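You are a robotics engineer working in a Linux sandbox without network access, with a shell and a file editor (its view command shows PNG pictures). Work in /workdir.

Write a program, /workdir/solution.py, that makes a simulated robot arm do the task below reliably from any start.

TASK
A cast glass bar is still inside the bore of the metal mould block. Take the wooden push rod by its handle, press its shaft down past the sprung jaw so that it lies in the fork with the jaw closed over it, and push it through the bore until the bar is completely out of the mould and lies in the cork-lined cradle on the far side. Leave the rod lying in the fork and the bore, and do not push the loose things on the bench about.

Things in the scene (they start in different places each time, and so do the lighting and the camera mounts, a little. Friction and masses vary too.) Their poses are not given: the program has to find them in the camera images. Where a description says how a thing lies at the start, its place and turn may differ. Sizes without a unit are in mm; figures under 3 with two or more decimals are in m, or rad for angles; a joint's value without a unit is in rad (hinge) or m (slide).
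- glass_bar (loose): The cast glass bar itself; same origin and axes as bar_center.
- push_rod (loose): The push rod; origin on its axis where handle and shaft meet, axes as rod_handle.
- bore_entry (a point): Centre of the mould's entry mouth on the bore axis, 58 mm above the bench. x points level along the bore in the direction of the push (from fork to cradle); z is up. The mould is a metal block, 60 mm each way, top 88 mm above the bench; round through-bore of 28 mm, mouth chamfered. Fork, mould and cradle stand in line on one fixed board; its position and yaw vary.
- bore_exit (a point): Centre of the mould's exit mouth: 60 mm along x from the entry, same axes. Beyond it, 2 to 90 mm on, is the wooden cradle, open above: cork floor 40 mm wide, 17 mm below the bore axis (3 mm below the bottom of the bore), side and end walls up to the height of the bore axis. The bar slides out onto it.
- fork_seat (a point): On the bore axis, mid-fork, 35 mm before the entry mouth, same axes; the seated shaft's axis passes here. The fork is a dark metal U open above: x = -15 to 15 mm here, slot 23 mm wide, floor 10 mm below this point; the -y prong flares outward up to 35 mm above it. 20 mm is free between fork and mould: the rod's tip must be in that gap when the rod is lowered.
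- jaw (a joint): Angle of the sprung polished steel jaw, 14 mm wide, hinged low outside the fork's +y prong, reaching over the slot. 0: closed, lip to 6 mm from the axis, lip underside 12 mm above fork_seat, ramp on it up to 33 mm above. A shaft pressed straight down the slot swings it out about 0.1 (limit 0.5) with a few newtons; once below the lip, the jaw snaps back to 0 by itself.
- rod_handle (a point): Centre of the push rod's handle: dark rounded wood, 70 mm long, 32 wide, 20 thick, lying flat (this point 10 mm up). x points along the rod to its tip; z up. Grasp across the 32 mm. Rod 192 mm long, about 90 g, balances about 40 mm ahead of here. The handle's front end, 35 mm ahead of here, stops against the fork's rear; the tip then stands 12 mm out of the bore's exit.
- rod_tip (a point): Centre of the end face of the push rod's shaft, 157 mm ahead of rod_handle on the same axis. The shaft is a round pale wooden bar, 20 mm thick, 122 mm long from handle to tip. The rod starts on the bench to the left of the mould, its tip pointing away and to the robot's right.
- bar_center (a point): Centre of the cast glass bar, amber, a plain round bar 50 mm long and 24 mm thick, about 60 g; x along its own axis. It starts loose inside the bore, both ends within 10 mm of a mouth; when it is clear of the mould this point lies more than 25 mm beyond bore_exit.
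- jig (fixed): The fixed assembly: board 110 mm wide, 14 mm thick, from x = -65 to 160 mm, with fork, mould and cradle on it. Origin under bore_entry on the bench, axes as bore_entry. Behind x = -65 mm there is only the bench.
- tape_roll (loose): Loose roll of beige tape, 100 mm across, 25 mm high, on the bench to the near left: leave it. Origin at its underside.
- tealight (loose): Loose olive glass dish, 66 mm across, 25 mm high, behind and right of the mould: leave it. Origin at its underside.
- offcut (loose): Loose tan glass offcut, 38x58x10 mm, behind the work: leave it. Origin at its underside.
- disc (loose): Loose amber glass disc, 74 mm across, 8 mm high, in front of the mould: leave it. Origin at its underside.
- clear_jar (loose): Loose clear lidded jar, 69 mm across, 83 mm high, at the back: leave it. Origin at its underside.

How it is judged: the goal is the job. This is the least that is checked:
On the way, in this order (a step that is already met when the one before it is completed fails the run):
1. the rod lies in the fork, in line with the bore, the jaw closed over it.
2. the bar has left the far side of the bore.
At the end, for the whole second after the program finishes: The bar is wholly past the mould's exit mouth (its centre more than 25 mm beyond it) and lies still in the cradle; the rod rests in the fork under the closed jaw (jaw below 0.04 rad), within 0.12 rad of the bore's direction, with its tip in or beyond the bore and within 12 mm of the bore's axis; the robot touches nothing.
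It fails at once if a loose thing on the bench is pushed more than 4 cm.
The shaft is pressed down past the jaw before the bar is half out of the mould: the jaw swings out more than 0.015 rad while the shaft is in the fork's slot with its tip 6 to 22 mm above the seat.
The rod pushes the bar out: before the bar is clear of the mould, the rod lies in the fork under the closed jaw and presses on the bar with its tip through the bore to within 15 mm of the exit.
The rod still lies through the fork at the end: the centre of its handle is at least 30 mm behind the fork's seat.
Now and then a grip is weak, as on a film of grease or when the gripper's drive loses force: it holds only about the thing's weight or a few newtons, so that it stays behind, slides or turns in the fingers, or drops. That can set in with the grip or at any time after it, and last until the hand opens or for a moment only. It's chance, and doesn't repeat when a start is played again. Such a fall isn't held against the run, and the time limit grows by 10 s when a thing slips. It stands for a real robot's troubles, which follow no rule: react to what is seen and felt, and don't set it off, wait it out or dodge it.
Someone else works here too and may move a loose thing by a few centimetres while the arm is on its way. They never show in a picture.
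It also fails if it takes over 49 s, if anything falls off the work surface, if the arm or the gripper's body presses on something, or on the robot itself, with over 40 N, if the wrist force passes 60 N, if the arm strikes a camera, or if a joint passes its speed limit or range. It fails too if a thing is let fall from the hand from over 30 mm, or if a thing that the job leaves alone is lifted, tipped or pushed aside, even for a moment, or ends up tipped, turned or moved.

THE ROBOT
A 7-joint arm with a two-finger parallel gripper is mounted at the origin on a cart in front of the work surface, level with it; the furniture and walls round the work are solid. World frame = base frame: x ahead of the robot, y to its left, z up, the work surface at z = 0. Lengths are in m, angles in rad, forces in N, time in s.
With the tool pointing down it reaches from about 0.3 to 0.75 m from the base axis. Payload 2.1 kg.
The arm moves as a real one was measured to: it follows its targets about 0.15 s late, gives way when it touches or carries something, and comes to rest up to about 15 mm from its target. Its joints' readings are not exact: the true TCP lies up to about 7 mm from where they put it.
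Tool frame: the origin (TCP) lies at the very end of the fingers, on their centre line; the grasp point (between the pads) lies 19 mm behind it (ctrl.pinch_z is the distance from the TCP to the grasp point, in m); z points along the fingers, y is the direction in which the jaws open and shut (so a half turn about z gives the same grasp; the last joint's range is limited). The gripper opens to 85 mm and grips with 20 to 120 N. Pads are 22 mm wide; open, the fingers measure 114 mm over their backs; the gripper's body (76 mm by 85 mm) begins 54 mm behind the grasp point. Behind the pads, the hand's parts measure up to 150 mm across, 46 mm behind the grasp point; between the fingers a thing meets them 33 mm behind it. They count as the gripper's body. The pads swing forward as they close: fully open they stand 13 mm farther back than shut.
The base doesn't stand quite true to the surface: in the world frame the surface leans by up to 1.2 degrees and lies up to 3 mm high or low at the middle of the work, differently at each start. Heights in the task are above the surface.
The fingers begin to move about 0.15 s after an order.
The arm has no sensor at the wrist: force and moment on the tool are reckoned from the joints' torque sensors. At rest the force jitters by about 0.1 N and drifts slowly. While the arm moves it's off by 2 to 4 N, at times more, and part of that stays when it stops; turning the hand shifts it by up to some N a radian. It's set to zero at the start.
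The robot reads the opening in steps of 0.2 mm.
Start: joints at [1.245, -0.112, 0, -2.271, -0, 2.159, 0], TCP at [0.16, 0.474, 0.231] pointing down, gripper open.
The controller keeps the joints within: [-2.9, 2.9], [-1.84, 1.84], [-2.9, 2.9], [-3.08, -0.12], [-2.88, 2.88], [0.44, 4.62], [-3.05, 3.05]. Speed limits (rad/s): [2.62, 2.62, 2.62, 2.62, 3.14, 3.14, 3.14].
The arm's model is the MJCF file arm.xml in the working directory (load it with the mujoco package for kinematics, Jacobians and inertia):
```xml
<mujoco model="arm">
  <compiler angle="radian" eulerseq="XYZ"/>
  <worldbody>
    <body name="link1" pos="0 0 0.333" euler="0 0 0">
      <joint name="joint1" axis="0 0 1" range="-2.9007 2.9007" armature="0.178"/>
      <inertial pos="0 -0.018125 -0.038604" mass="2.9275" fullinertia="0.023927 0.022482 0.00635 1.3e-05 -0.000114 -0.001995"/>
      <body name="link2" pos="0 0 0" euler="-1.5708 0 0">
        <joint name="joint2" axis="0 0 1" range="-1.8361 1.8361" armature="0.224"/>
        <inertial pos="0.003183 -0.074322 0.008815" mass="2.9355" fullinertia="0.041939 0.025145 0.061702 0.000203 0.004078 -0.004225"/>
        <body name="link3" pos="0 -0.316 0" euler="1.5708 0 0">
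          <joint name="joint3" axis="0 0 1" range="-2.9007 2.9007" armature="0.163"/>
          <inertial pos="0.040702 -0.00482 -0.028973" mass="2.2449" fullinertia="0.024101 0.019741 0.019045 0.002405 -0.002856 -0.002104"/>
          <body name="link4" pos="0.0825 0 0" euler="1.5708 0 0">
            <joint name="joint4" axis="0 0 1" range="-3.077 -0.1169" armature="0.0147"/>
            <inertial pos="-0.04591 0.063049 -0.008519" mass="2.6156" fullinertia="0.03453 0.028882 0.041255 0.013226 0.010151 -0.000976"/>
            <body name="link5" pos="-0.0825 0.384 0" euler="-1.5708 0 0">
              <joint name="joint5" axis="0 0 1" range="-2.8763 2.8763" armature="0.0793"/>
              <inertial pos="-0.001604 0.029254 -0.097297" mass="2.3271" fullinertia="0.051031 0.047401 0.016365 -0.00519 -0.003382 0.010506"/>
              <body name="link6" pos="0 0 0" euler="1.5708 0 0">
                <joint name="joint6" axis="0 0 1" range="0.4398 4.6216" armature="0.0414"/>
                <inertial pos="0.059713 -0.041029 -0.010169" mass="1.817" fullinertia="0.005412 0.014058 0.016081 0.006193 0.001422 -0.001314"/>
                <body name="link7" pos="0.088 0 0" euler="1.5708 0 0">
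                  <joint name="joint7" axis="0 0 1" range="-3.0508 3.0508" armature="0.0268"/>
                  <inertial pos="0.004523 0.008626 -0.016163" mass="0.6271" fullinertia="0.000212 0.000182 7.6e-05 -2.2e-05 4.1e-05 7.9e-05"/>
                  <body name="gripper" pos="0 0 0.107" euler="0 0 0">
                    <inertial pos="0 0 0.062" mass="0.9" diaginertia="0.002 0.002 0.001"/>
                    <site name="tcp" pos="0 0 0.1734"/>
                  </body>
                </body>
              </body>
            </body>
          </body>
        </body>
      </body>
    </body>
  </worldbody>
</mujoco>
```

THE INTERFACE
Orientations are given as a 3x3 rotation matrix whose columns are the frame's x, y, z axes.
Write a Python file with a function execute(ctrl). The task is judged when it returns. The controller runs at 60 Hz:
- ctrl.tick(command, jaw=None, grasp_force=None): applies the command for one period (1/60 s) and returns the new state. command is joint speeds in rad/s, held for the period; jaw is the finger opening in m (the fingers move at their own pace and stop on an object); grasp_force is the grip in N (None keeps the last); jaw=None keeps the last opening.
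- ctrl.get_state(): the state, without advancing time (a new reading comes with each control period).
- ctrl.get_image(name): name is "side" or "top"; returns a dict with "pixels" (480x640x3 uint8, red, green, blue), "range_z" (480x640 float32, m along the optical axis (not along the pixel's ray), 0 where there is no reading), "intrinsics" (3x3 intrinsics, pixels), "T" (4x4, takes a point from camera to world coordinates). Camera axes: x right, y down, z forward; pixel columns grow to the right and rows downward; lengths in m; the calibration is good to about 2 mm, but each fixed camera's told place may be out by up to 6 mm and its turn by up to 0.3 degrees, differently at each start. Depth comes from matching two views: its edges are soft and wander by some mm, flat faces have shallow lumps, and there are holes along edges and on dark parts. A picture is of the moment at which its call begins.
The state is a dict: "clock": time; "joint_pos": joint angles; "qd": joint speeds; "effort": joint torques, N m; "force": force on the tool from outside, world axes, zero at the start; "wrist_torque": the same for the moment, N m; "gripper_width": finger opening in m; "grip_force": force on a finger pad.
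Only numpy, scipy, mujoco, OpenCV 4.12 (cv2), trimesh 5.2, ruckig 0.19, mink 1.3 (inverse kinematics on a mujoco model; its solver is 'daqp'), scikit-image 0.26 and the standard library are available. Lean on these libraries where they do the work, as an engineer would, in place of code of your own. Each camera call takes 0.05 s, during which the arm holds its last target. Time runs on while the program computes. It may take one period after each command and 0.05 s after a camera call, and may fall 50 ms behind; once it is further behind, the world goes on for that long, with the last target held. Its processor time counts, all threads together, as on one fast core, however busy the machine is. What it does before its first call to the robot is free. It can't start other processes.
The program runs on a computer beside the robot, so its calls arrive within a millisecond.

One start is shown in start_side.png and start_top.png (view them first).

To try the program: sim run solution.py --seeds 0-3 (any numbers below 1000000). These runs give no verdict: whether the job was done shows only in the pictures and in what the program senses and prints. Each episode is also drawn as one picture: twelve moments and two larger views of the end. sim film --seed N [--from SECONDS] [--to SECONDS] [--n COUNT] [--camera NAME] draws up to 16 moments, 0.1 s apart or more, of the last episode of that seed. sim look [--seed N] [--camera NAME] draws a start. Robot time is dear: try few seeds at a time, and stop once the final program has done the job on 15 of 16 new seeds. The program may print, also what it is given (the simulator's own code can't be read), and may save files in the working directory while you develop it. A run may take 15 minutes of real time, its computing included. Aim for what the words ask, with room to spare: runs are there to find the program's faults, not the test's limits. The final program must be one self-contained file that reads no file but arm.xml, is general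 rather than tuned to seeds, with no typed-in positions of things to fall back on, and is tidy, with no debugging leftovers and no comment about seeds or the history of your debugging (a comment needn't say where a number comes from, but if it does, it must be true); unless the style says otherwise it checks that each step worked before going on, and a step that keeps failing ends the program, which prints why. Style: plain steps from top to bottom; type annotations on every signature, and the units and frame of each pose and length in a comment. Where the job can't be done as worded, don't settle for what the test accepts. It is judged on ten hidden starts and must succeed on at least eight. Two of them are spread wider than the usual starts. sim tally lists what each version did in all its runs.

View /workdir/start_side.png

View /workdir/start_top.png

```bash
cd /workdir; ls -la; sim --help; sim run --help; sim look --help; sim film --help; nproc; python -V
```

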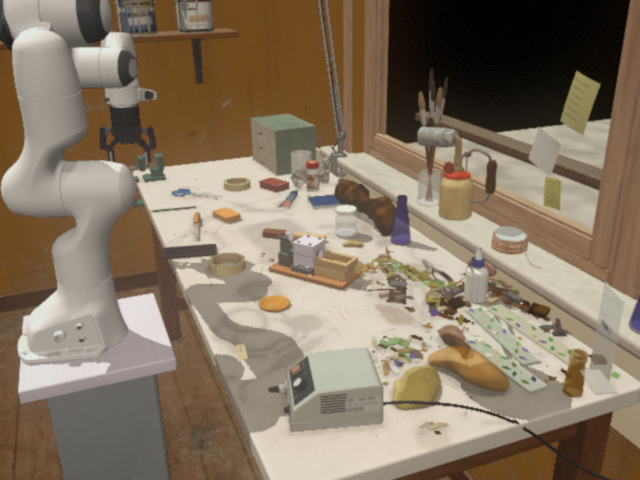

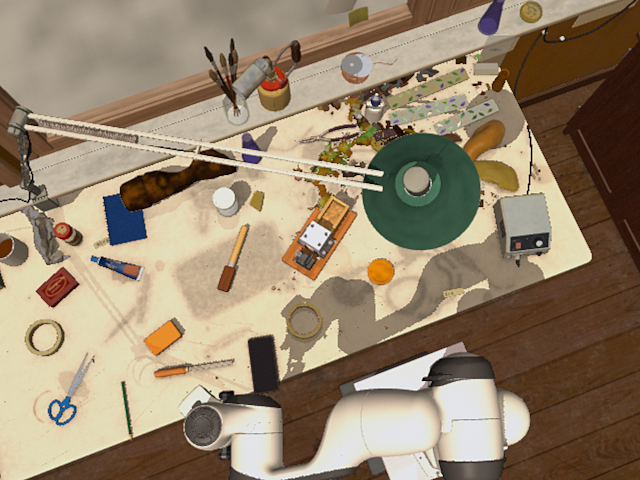

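```text
total 912
drwxr-xr-x  3 agent agent   4096 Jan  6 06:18 .
drwxr-xr-x 23 root  root    4096 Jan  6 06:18 ..
-rw-r--r--  1 agent agent   2520 Jan  1  1970 arm.xml
drwxr-xr-x  2 agent agent   4096 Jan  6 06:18 pics
-rw-r--r--  1 agent agent 411989 Jan  1  1970 start_side.png
-rw-r--r--  1 agent agent 503347 Jan  1  1970 start_top.png
usage: sim [-h] {run,look,film,tally} ...

positional arguments:
  {run,look,film,tally}

options:
  -h, --help            show this help message and exit
usage: sim run [-h] [--seeds SEEDS] [--film] program

positional arguments:
  program

options:
  -h, --help     show this help message and exit
  --seeds SEEDS
  --film
usage: sim look [-h] [--seed SEED] [--camera CAMERA]

options:
  -h, --help       show this help message and exit
  --seed SEED
  --camera CAMERA
usage: sim film [-h] [--seed SEED] [--from START] [--to STOP] [--n N]
                [--camera CAMERA]

options:
  -h, --help       show this help message and exit
  --seed SEED
  --from START
  --to STOP
  --n N
  --camera CAMERA
4
Python 3.13.15
```

```bash
cd /workdir; mkdir -p data; cat > grab.py <<'E'
import numpy as np, pickle, os
def execute(ctrl):
    d={n:[ctrl.get_image(n) for _ in range(3)] for n in("top","side")}
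    d['state']=ctrl.get_state()
    i=len(os.listdir('data'))
    pickle.dump(d,open(f'data/g{i}.pkl','wb'))
    print(i,ctrl.pinch_z,[a for a in dir(ctrl) if a[0]!='_'])
    if i==0: print(d['state'],d['top'][0]['T'],d['top'][0]['intrinsics'],d['side'][0]['T'],d['side'][0]['intrinsics'])
E
sim run grab.py --seeds 0-7; ls data pics; sim tally
```

```text
seed 0: ran (1.6 s)
  peaks (forces smoothed over 0.04 s; joint_speed as a share of its limit): {'wrist_N': 0.04, 'joint_speed': 0.0}
  printed:
    1 0.0187 ['Unreachable', 'get_image', 'get_state', 'pinch_z', 'tick']
seed 1: ran (1.6 s)
  peaks (forces smoothed over 0.04 s; joint_speed as a share of its limit): {'wrist_N': 0.05, 'joint_speed': 0.0}
  printed:
    0 0.0187 ['Unreachable', 'get_image', 'get_state', 'pinch_z', 'tick']
    {'clock': 0.3, 'joint_pos': array([ 1.24499230e+00, -1.11875422e-01,  2.69926377e-05, -2.27171655e+00,
           -1.86706161e-05,  2.15893187e+00,  1.29938865e-06]), 'qd': array([3.16141160e-03, 4.34772004e-05, 1.12020116e-03, 7.20936531e-04,
           1.78538885e-03, 1.57502081e-03, 6.54311019e-04]), 'effort': array([ -0.46884976, -26.57530348,  -0.60354372,  23.06948056,
             0.66613153,   2.44179959,   0.02700219]), 'force': array([-0.17699393, -0.04142507, -0.04478249]), 'wrist_torque': array([-0.00199461, -0.00435798,  0.00273108]), 'grip_force': 0.0, 'gripper_width': 0.085466} [[-0.46607612 -0.86523747  0.18476247  0.19120109]
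     [-0.88474237  0.45532664 -0.09954191  0.27506035]
     [ 0.00200012 -0.20986129 -0.97772912  1.77223163]
     [ 0.          0.          0.          1.        ]] [[649.32767996   0.         320.07473006]
     [  0.         649.32767996 239.84928116]
     [  0.           0.           1.        ]] [[ 0.93539017 -0.16826919  0.3110156   0.02495813]
     [-0.35270581 -0.38084818  0.8547241  -1.31255941]
     [-0.02537401 -0.90919753 -0.41559116  0.72669581]
     [ 0.          0.          0.          1.        ]] [[639.68187006   0.         314.04151732]
     [  0.         639.68187006 248.12408567]
     [  0.           0.           1.        ]]
seed 2: ran (1.6 s)
  peaks (forces smoothed over 0.04 s; joint_speed as a share of its limit): {'wrist_N': 0.03, 'joint_speed': 0.0}
  printed:
    3 0.0187 ['Unreachable', 'get_image', 'get_state', 'pinch_z', 'tick']
seed 3: ran (1.6 s)
  peaks (forces smoothed over 0.04 s; joint_speed as a share of its limit): {'wrist_N': 0.05, 'joint_speed': 0.0}
  printed:
    2 0.0187 ['Unreachable', 'get_image', 'get_state', 'pinch_z', 'tick']
seed 4: ran (1.6 s)
  peaks (forces smoothed over 0.04 s; joint_speed as a share of its limit): {'wrist_N': 0.04, 'joint_speed': 0.0}
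  printed:
    4 0.0187 ['Unreachable', 'get_image', 'get_state', 'pinch_z', 'tick']
seed 5: ran (1.6 s)
  peaks (forces smoothed over 0.04 s; joint_speed as a share of its limit): {'wrist_N': 0.03, 'joint_speed': 0.0}
  printed:
    5 0.0187 ['Unreachable', 'get_image', 'get_state', 'pinch_z', 'tick']
seed 6: ran (1.6 s)
  peaks (forces smoothed over 0.04 s; joint_speed as a share of its limit): {'wrist_N': 0.03, 'joint_speed': 0.0}
  printed:
    6 0.0187 ['Unreachable', 'get_image', 'get_state', 'pinch_z', 'tick']
seed 7: ran (1.6 s)
  peaks (forces smoothed over 0.04 s; joint_speed as a share of its limit): {'wrist_N': 0.04, 'joint_speed': 0.0}
  printed:
    7 0.0187 ['Unreachable', 'get_image', 'get_state', 'pinch_z', 'tick']
8 run
data:
g0.pkl
g1.pkl
g2.pkl
g3.pkl
g4.pkl
g5.pkl
g6.pkl
g7.pkl

pics:
version 1, grab.py: 8 runs, on seeds 0-7; peak wrist force 0 N, highest fall 0 mm, largest shift of a thing to be left alone 0 mm
The program as it stands hasn't run.
```

```bash
cd /workdir; cat > v.py <<'E'
import numpy as np,pickle,cv2
def cloud(im):
    K,T,z=im['intrinsics'],im['T'],im['range_z']
    v,u=np.mgrid[:480,:640]
    p=np.stack([(u-K[0,2])/K[0,0]*z,(v-K[1,2])/K[1,1]*z,z],-1)
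    return p@T[:3,:3].T+T[:3,3]
if __name__=='__main__':
  rows=[];rows2=[]
  for i in range(8):
    d=pickle.load(open(f'data/g{i}.pkl','rb'))
    rows.append(cv2.resize(d['top'][0]['pixels'][150:350,180:420],None,fx=2,fy=2,interpolation=cv2.INTER_CUBIC))
    rows2.append(cv2.resize(d['side'][0]['pixels'][190:320,220:380],None,fx=3,fy=3,interpolation=cv2.INTER_CUBIC))
    print(d['top'][0]['T'][:3,3],d['side'][0]['T'][:3,3])
  for n,r in(('a',rows),('b',rows2)):cv2.imwrite(f'pics/{n}.png',np.vstack([np.hstack(r[:4]),np.hstack(r[4:])])[...,::-1])
  d=pickle.load(open(f'data/g0.pkl','rb'));o=[]
  for n,s in(('top',np.s_[180:310,200:380]),('side',np.s_[190:320,210:390])):
    r=[d[n][0]['pixels'][s][...,::-1]]
    for k in range(2):
      P=cloud(d[n][k]);h=cv2.applyColorMap(np.clip((P[...,2]+.01)/.11*255,0,255).astype('u1'),cv2.COLORMAP_TURBO);h[d[n][k]['range_z']==0]=0
      r.append(h[s])
    o.append(cv2.resize(np.hstack(r),None,fx=3.6,fy=3.6,interpolation=cv2.INTER_NEAREST))
  cv2.imwrite('pics/c.png',np.vstack(o))
E
python v.py
```

View /workdir/pics/a.png

View /workdir/pics/b.png

View /workdir/pics/c.png

```text
[0.19120109 0.27506035 1.77223163] [ 0.02495813 -1.31255941  0.72669581]
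[0.16273647 0.26405641 1.77580766] [-0.0043498  -1.32600475  0.68053473]
[0.12795586 0.25488659 1.78115957] [-0.01881268 -1.32487485  0.68702531]
[0.14184875 0.24068082 1.79560429] [ 0.01560918 -1.32812368  0.68959641]
[0.1848318  0.27755887 1.76980722] [ 0.01054285 -1.30952178  0.73145247]
[0.1391751  0.24067719 1.79515726] [ 0.02420412 -1.3353976   0.67731585]
[0.17191802 0.24653526 1.8024038 ] [ 0.00854361 -1.32590983  0.72277456]
[0.14669177 0.25340818 1.76385192] [-0.00911312 -1.34831369  0.66065835]
```

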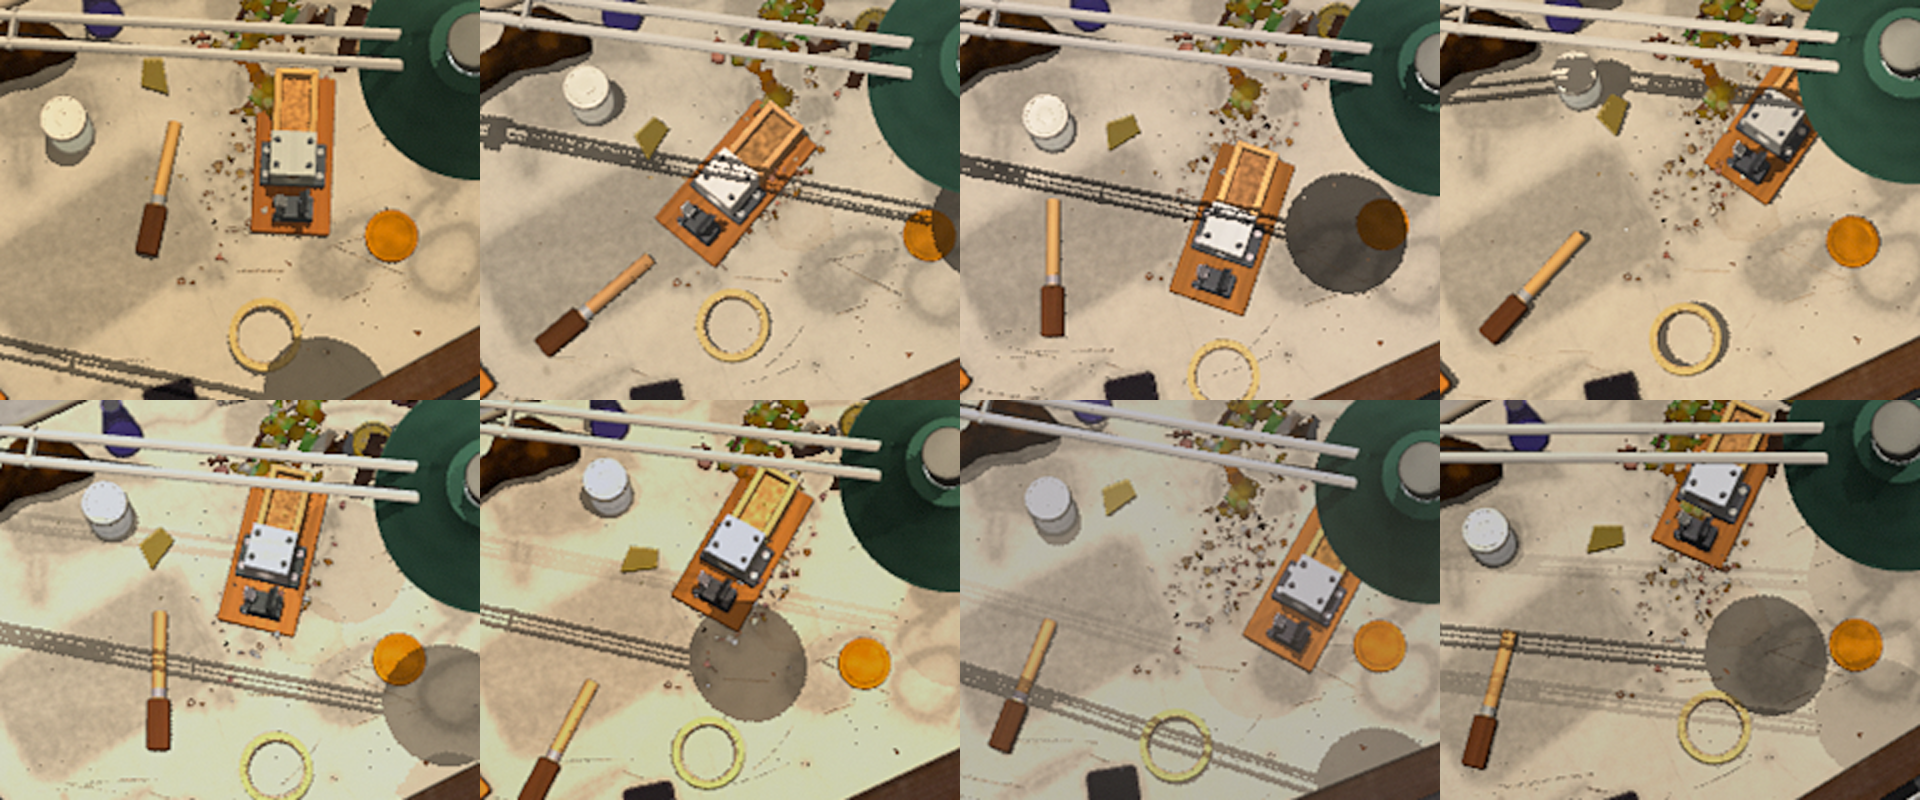

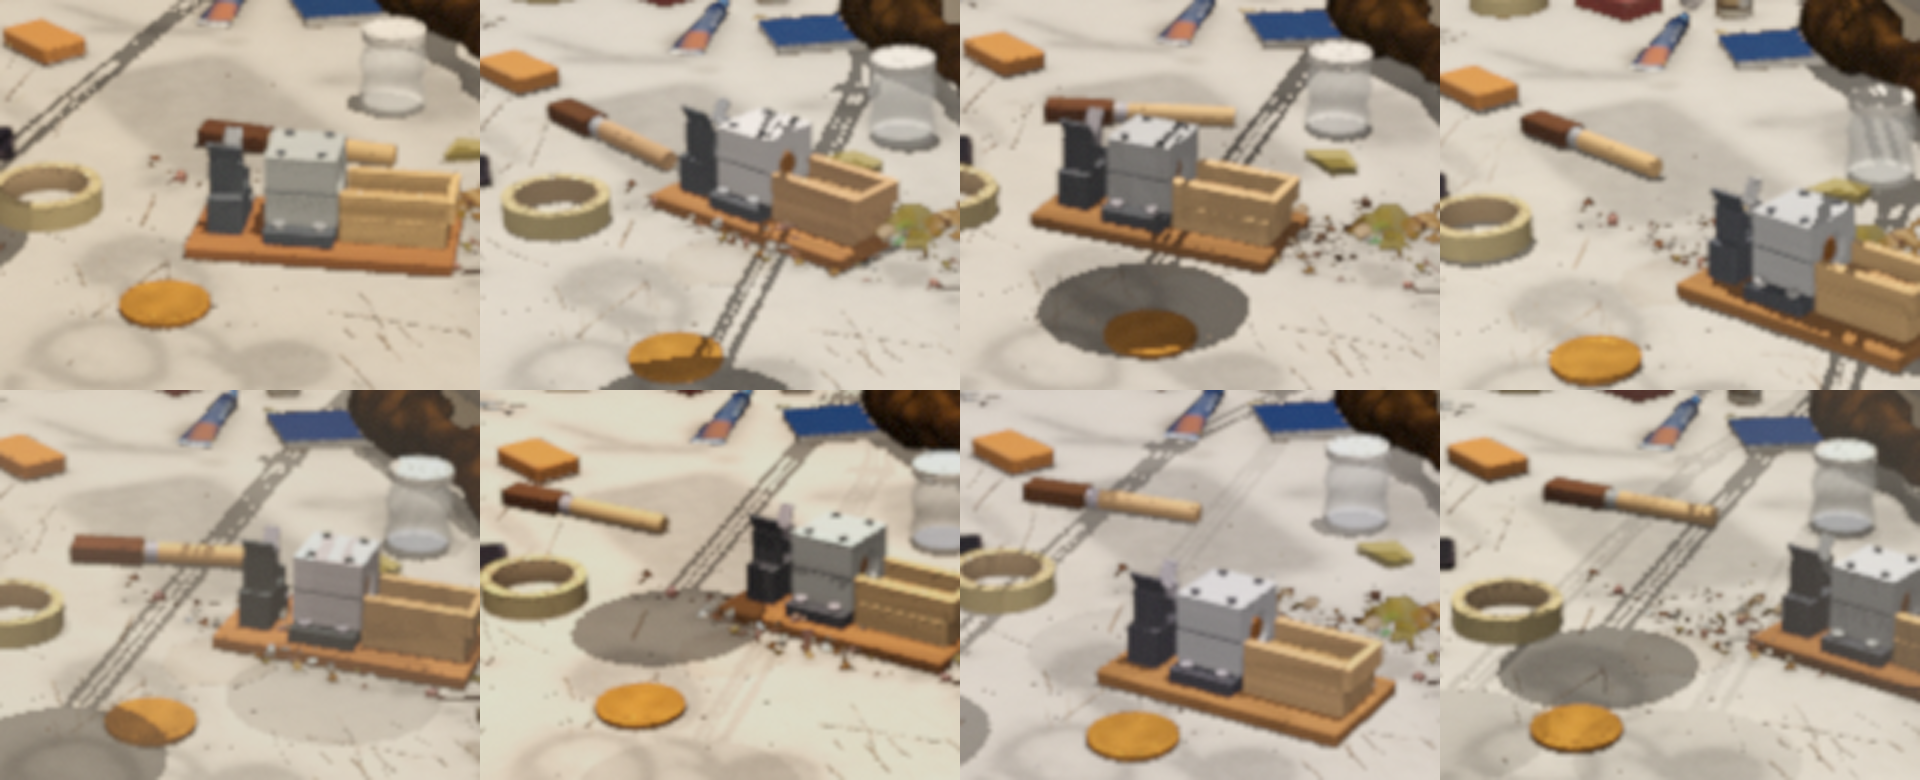

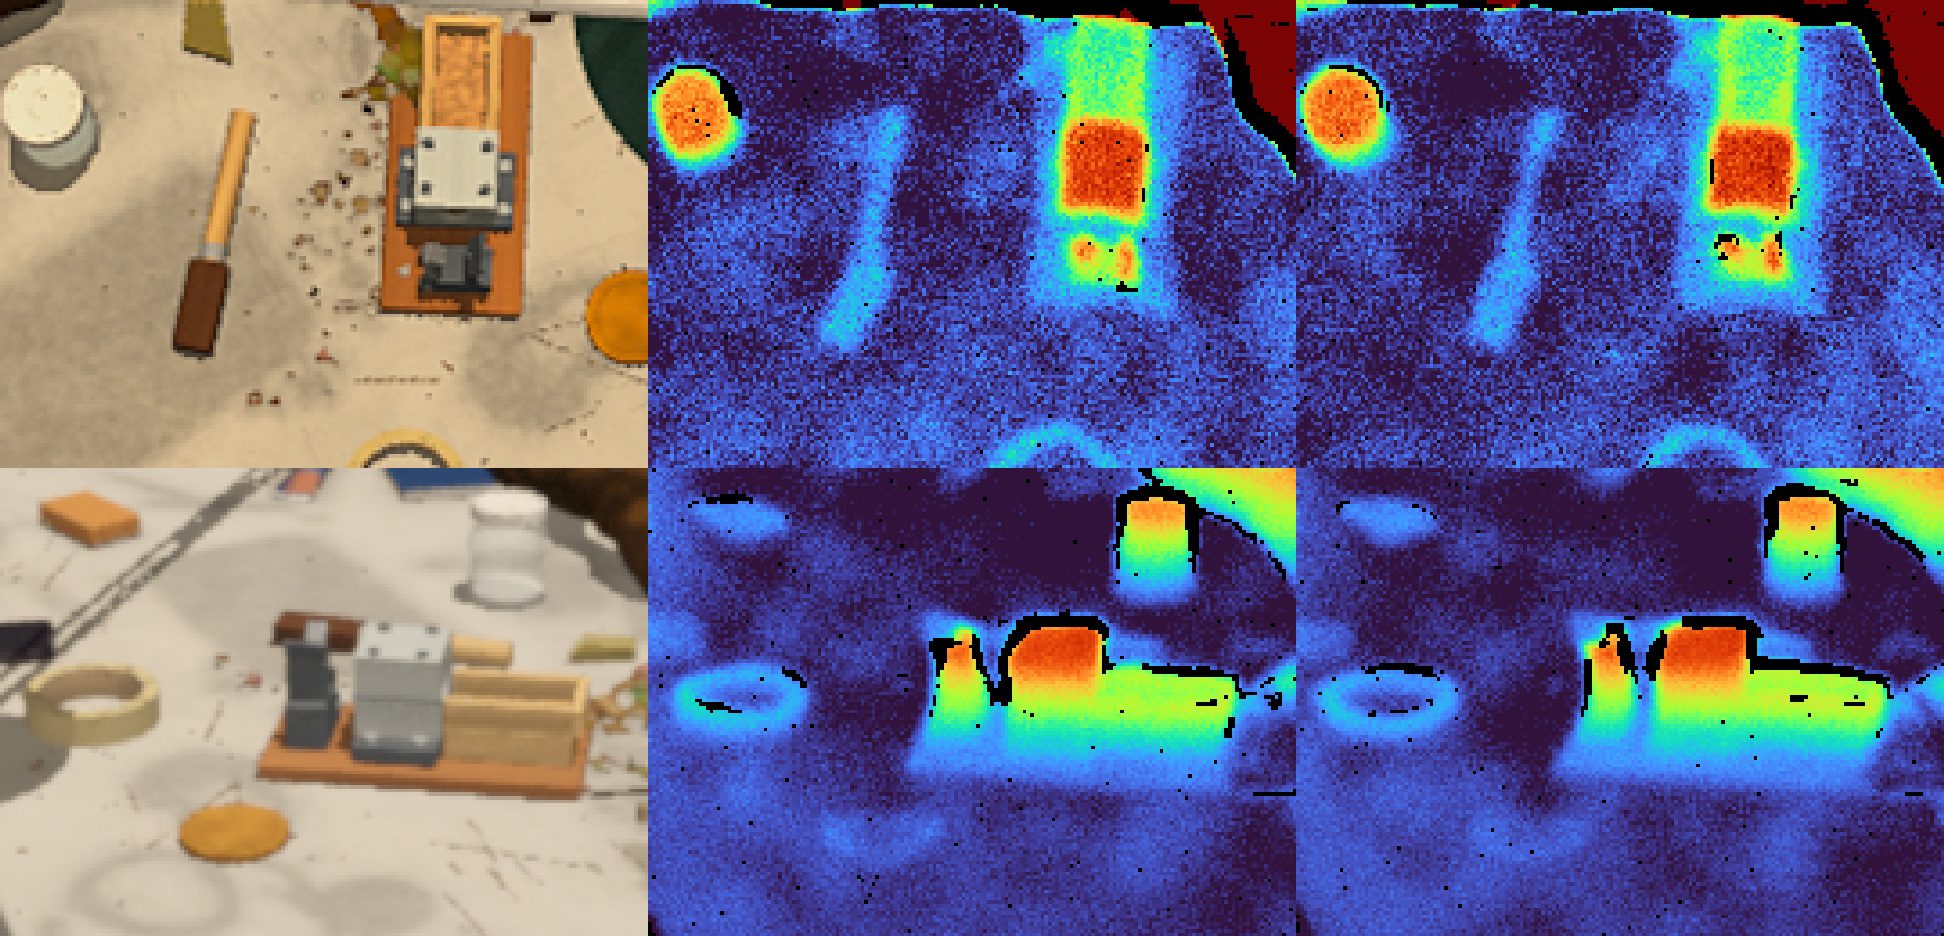

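```bash
cd /workdir; cat > v2.py <<'E'
from v import *
for i in range(8):
    d=pickle.load(open(f'data/g{i}.pkl','rb'));s=''
    for n in('top','side'):
      for k in range(2):
        im=d[n][k];P=cloud(im);m=(im['range_z']>0)&(P[...,0]>.3)&(P[...,0]<.7)&(abs(P[...,1]-.05)<.45)&(abs(P[...,2])<.03)
        p=P[m];A=np.c_[p[:,0]-.5,p[:,1]-.05,np.ones(len(p))];w=np.ones(len(p),bool)
        for t in(.012,.008,.007,.007,.007):
            c=np.linalg.lstsq(A[w],p[w,2],rcond=None)[0];r=p[:,2]-A@c;w=abs(r)<t
        s+=f'{n} {np.degrees(c[:2]).round(2)} {c[2]*1e3:.1f} sd{r[w].std()*1e3:.1f} | '
    print(s,np.median(im['pixels'][m],0))
P=cloud(d['top'][0]);px=d['top'][0]['pixels'].astype(int);m=(px[...,1]>px[...,0]+15)&(P[...,2]>.3)&(d['top'][0]['range_z']>0)
print(np.percentile(P[m],[1,50,99],axis=0))
d=pickle.load(open(f'data/g0.pkl','rb'))
print(np.std(d['top'][0]['pixels'].astype(float)-d['top'][1]['pixels']))
a=cv2.resize(d['top'][0]['pixels'][180:280,240:360],None,fx=8,fy=8,interpolation=cv2.INTER_CUBIC)
b=cv2.resize(d['side'][0]['pixels'][200:300,270:390],None,fx=8,fy=8,interpolation=cv2.INTER_CUBIC)
cv2.imwrite('pics/a.png',np.hstack([a,b])[...,::-1])
E
python v2.py
```

View /workdir/pics/a.png

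```text
top [-0.96  0.16] -3.7 sd3.7 | top [-0.93 -0.01] -3.4 sd3.7 | side [-0.79 -0.17] -4.9 sd2.9 | side [-0.74 -0.27] -5.1 sd2.9 |  [199. 185. 164.]
top [-0.33  0.63] 3.8 sd3.7 | top [-0.07  0.62] 3.8 sd3.6 | side [-0.01  0.79] -0.2 sd2.9 | side [-0.19  0.82] -0.2 sd3.0 |  [198. 188. 174.]
top [0.9  0.05] -4.3 sd3.7 | top [0.93 0.17] -4.4 sd3.7 | side [1.53 0.13] -10.2 sd2.8 | side [1.26 0.02] -10.8 sd2.9 |  [198. 188. 174.]
top [0.33 0.8 ] 0.7 sd3.6 | top [0.41 0.78] 0.6 sd3.6 | side [0.34 0.99] 2.7 sd3.1 | side [0.54 1.04] 3.2 sd3.1 |  [204. 195. 180.]
top [-1.09 -0.07] 1.8 sd3.6 | top [-1.02 -0.02] 2.0 sd3.6 | side [-1.04 -0.29] 2.0 sd2.9 | side [-0.68 -0.2 ] 2.5 sd3.0 |  [199. 188. 171.]
top [-0.15  1.01] -6.7 sd3.7 | top [-0.01  1.05] -6.9 sd3.7 | side [0.32 1.11] 4.6 sd3.0 | side [0.33 1.17] 4.0 sd2.9 |  [206. 191. 171.]
top [-0.84 -0.05] 9.8 sd3.6 | top [-0.74 -0.14] 9.9 sd3.7 | side [-0.39  0.19] 3.5 sd3.1 | side [-0.36  0.24] 3.7 sd3.0 |  [196. 186. 175.]
top [1.02 0.78] 5.4 sd3.6 | top [0.9  0.99] 5.0 sd3.6 | side [0.66 0.93] -2.9 sd3.0 | side [0.74 0.84] -2.6 sd2.8 |  [197. 188. 174.]
[[ 0.28270549 -0.07396643  0.82664986]
 [ 0.3424999   0.00779008  0.92239133]
 [ 0.4411725   0.07726384  0.99335129]]
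1.6764733685411641
```

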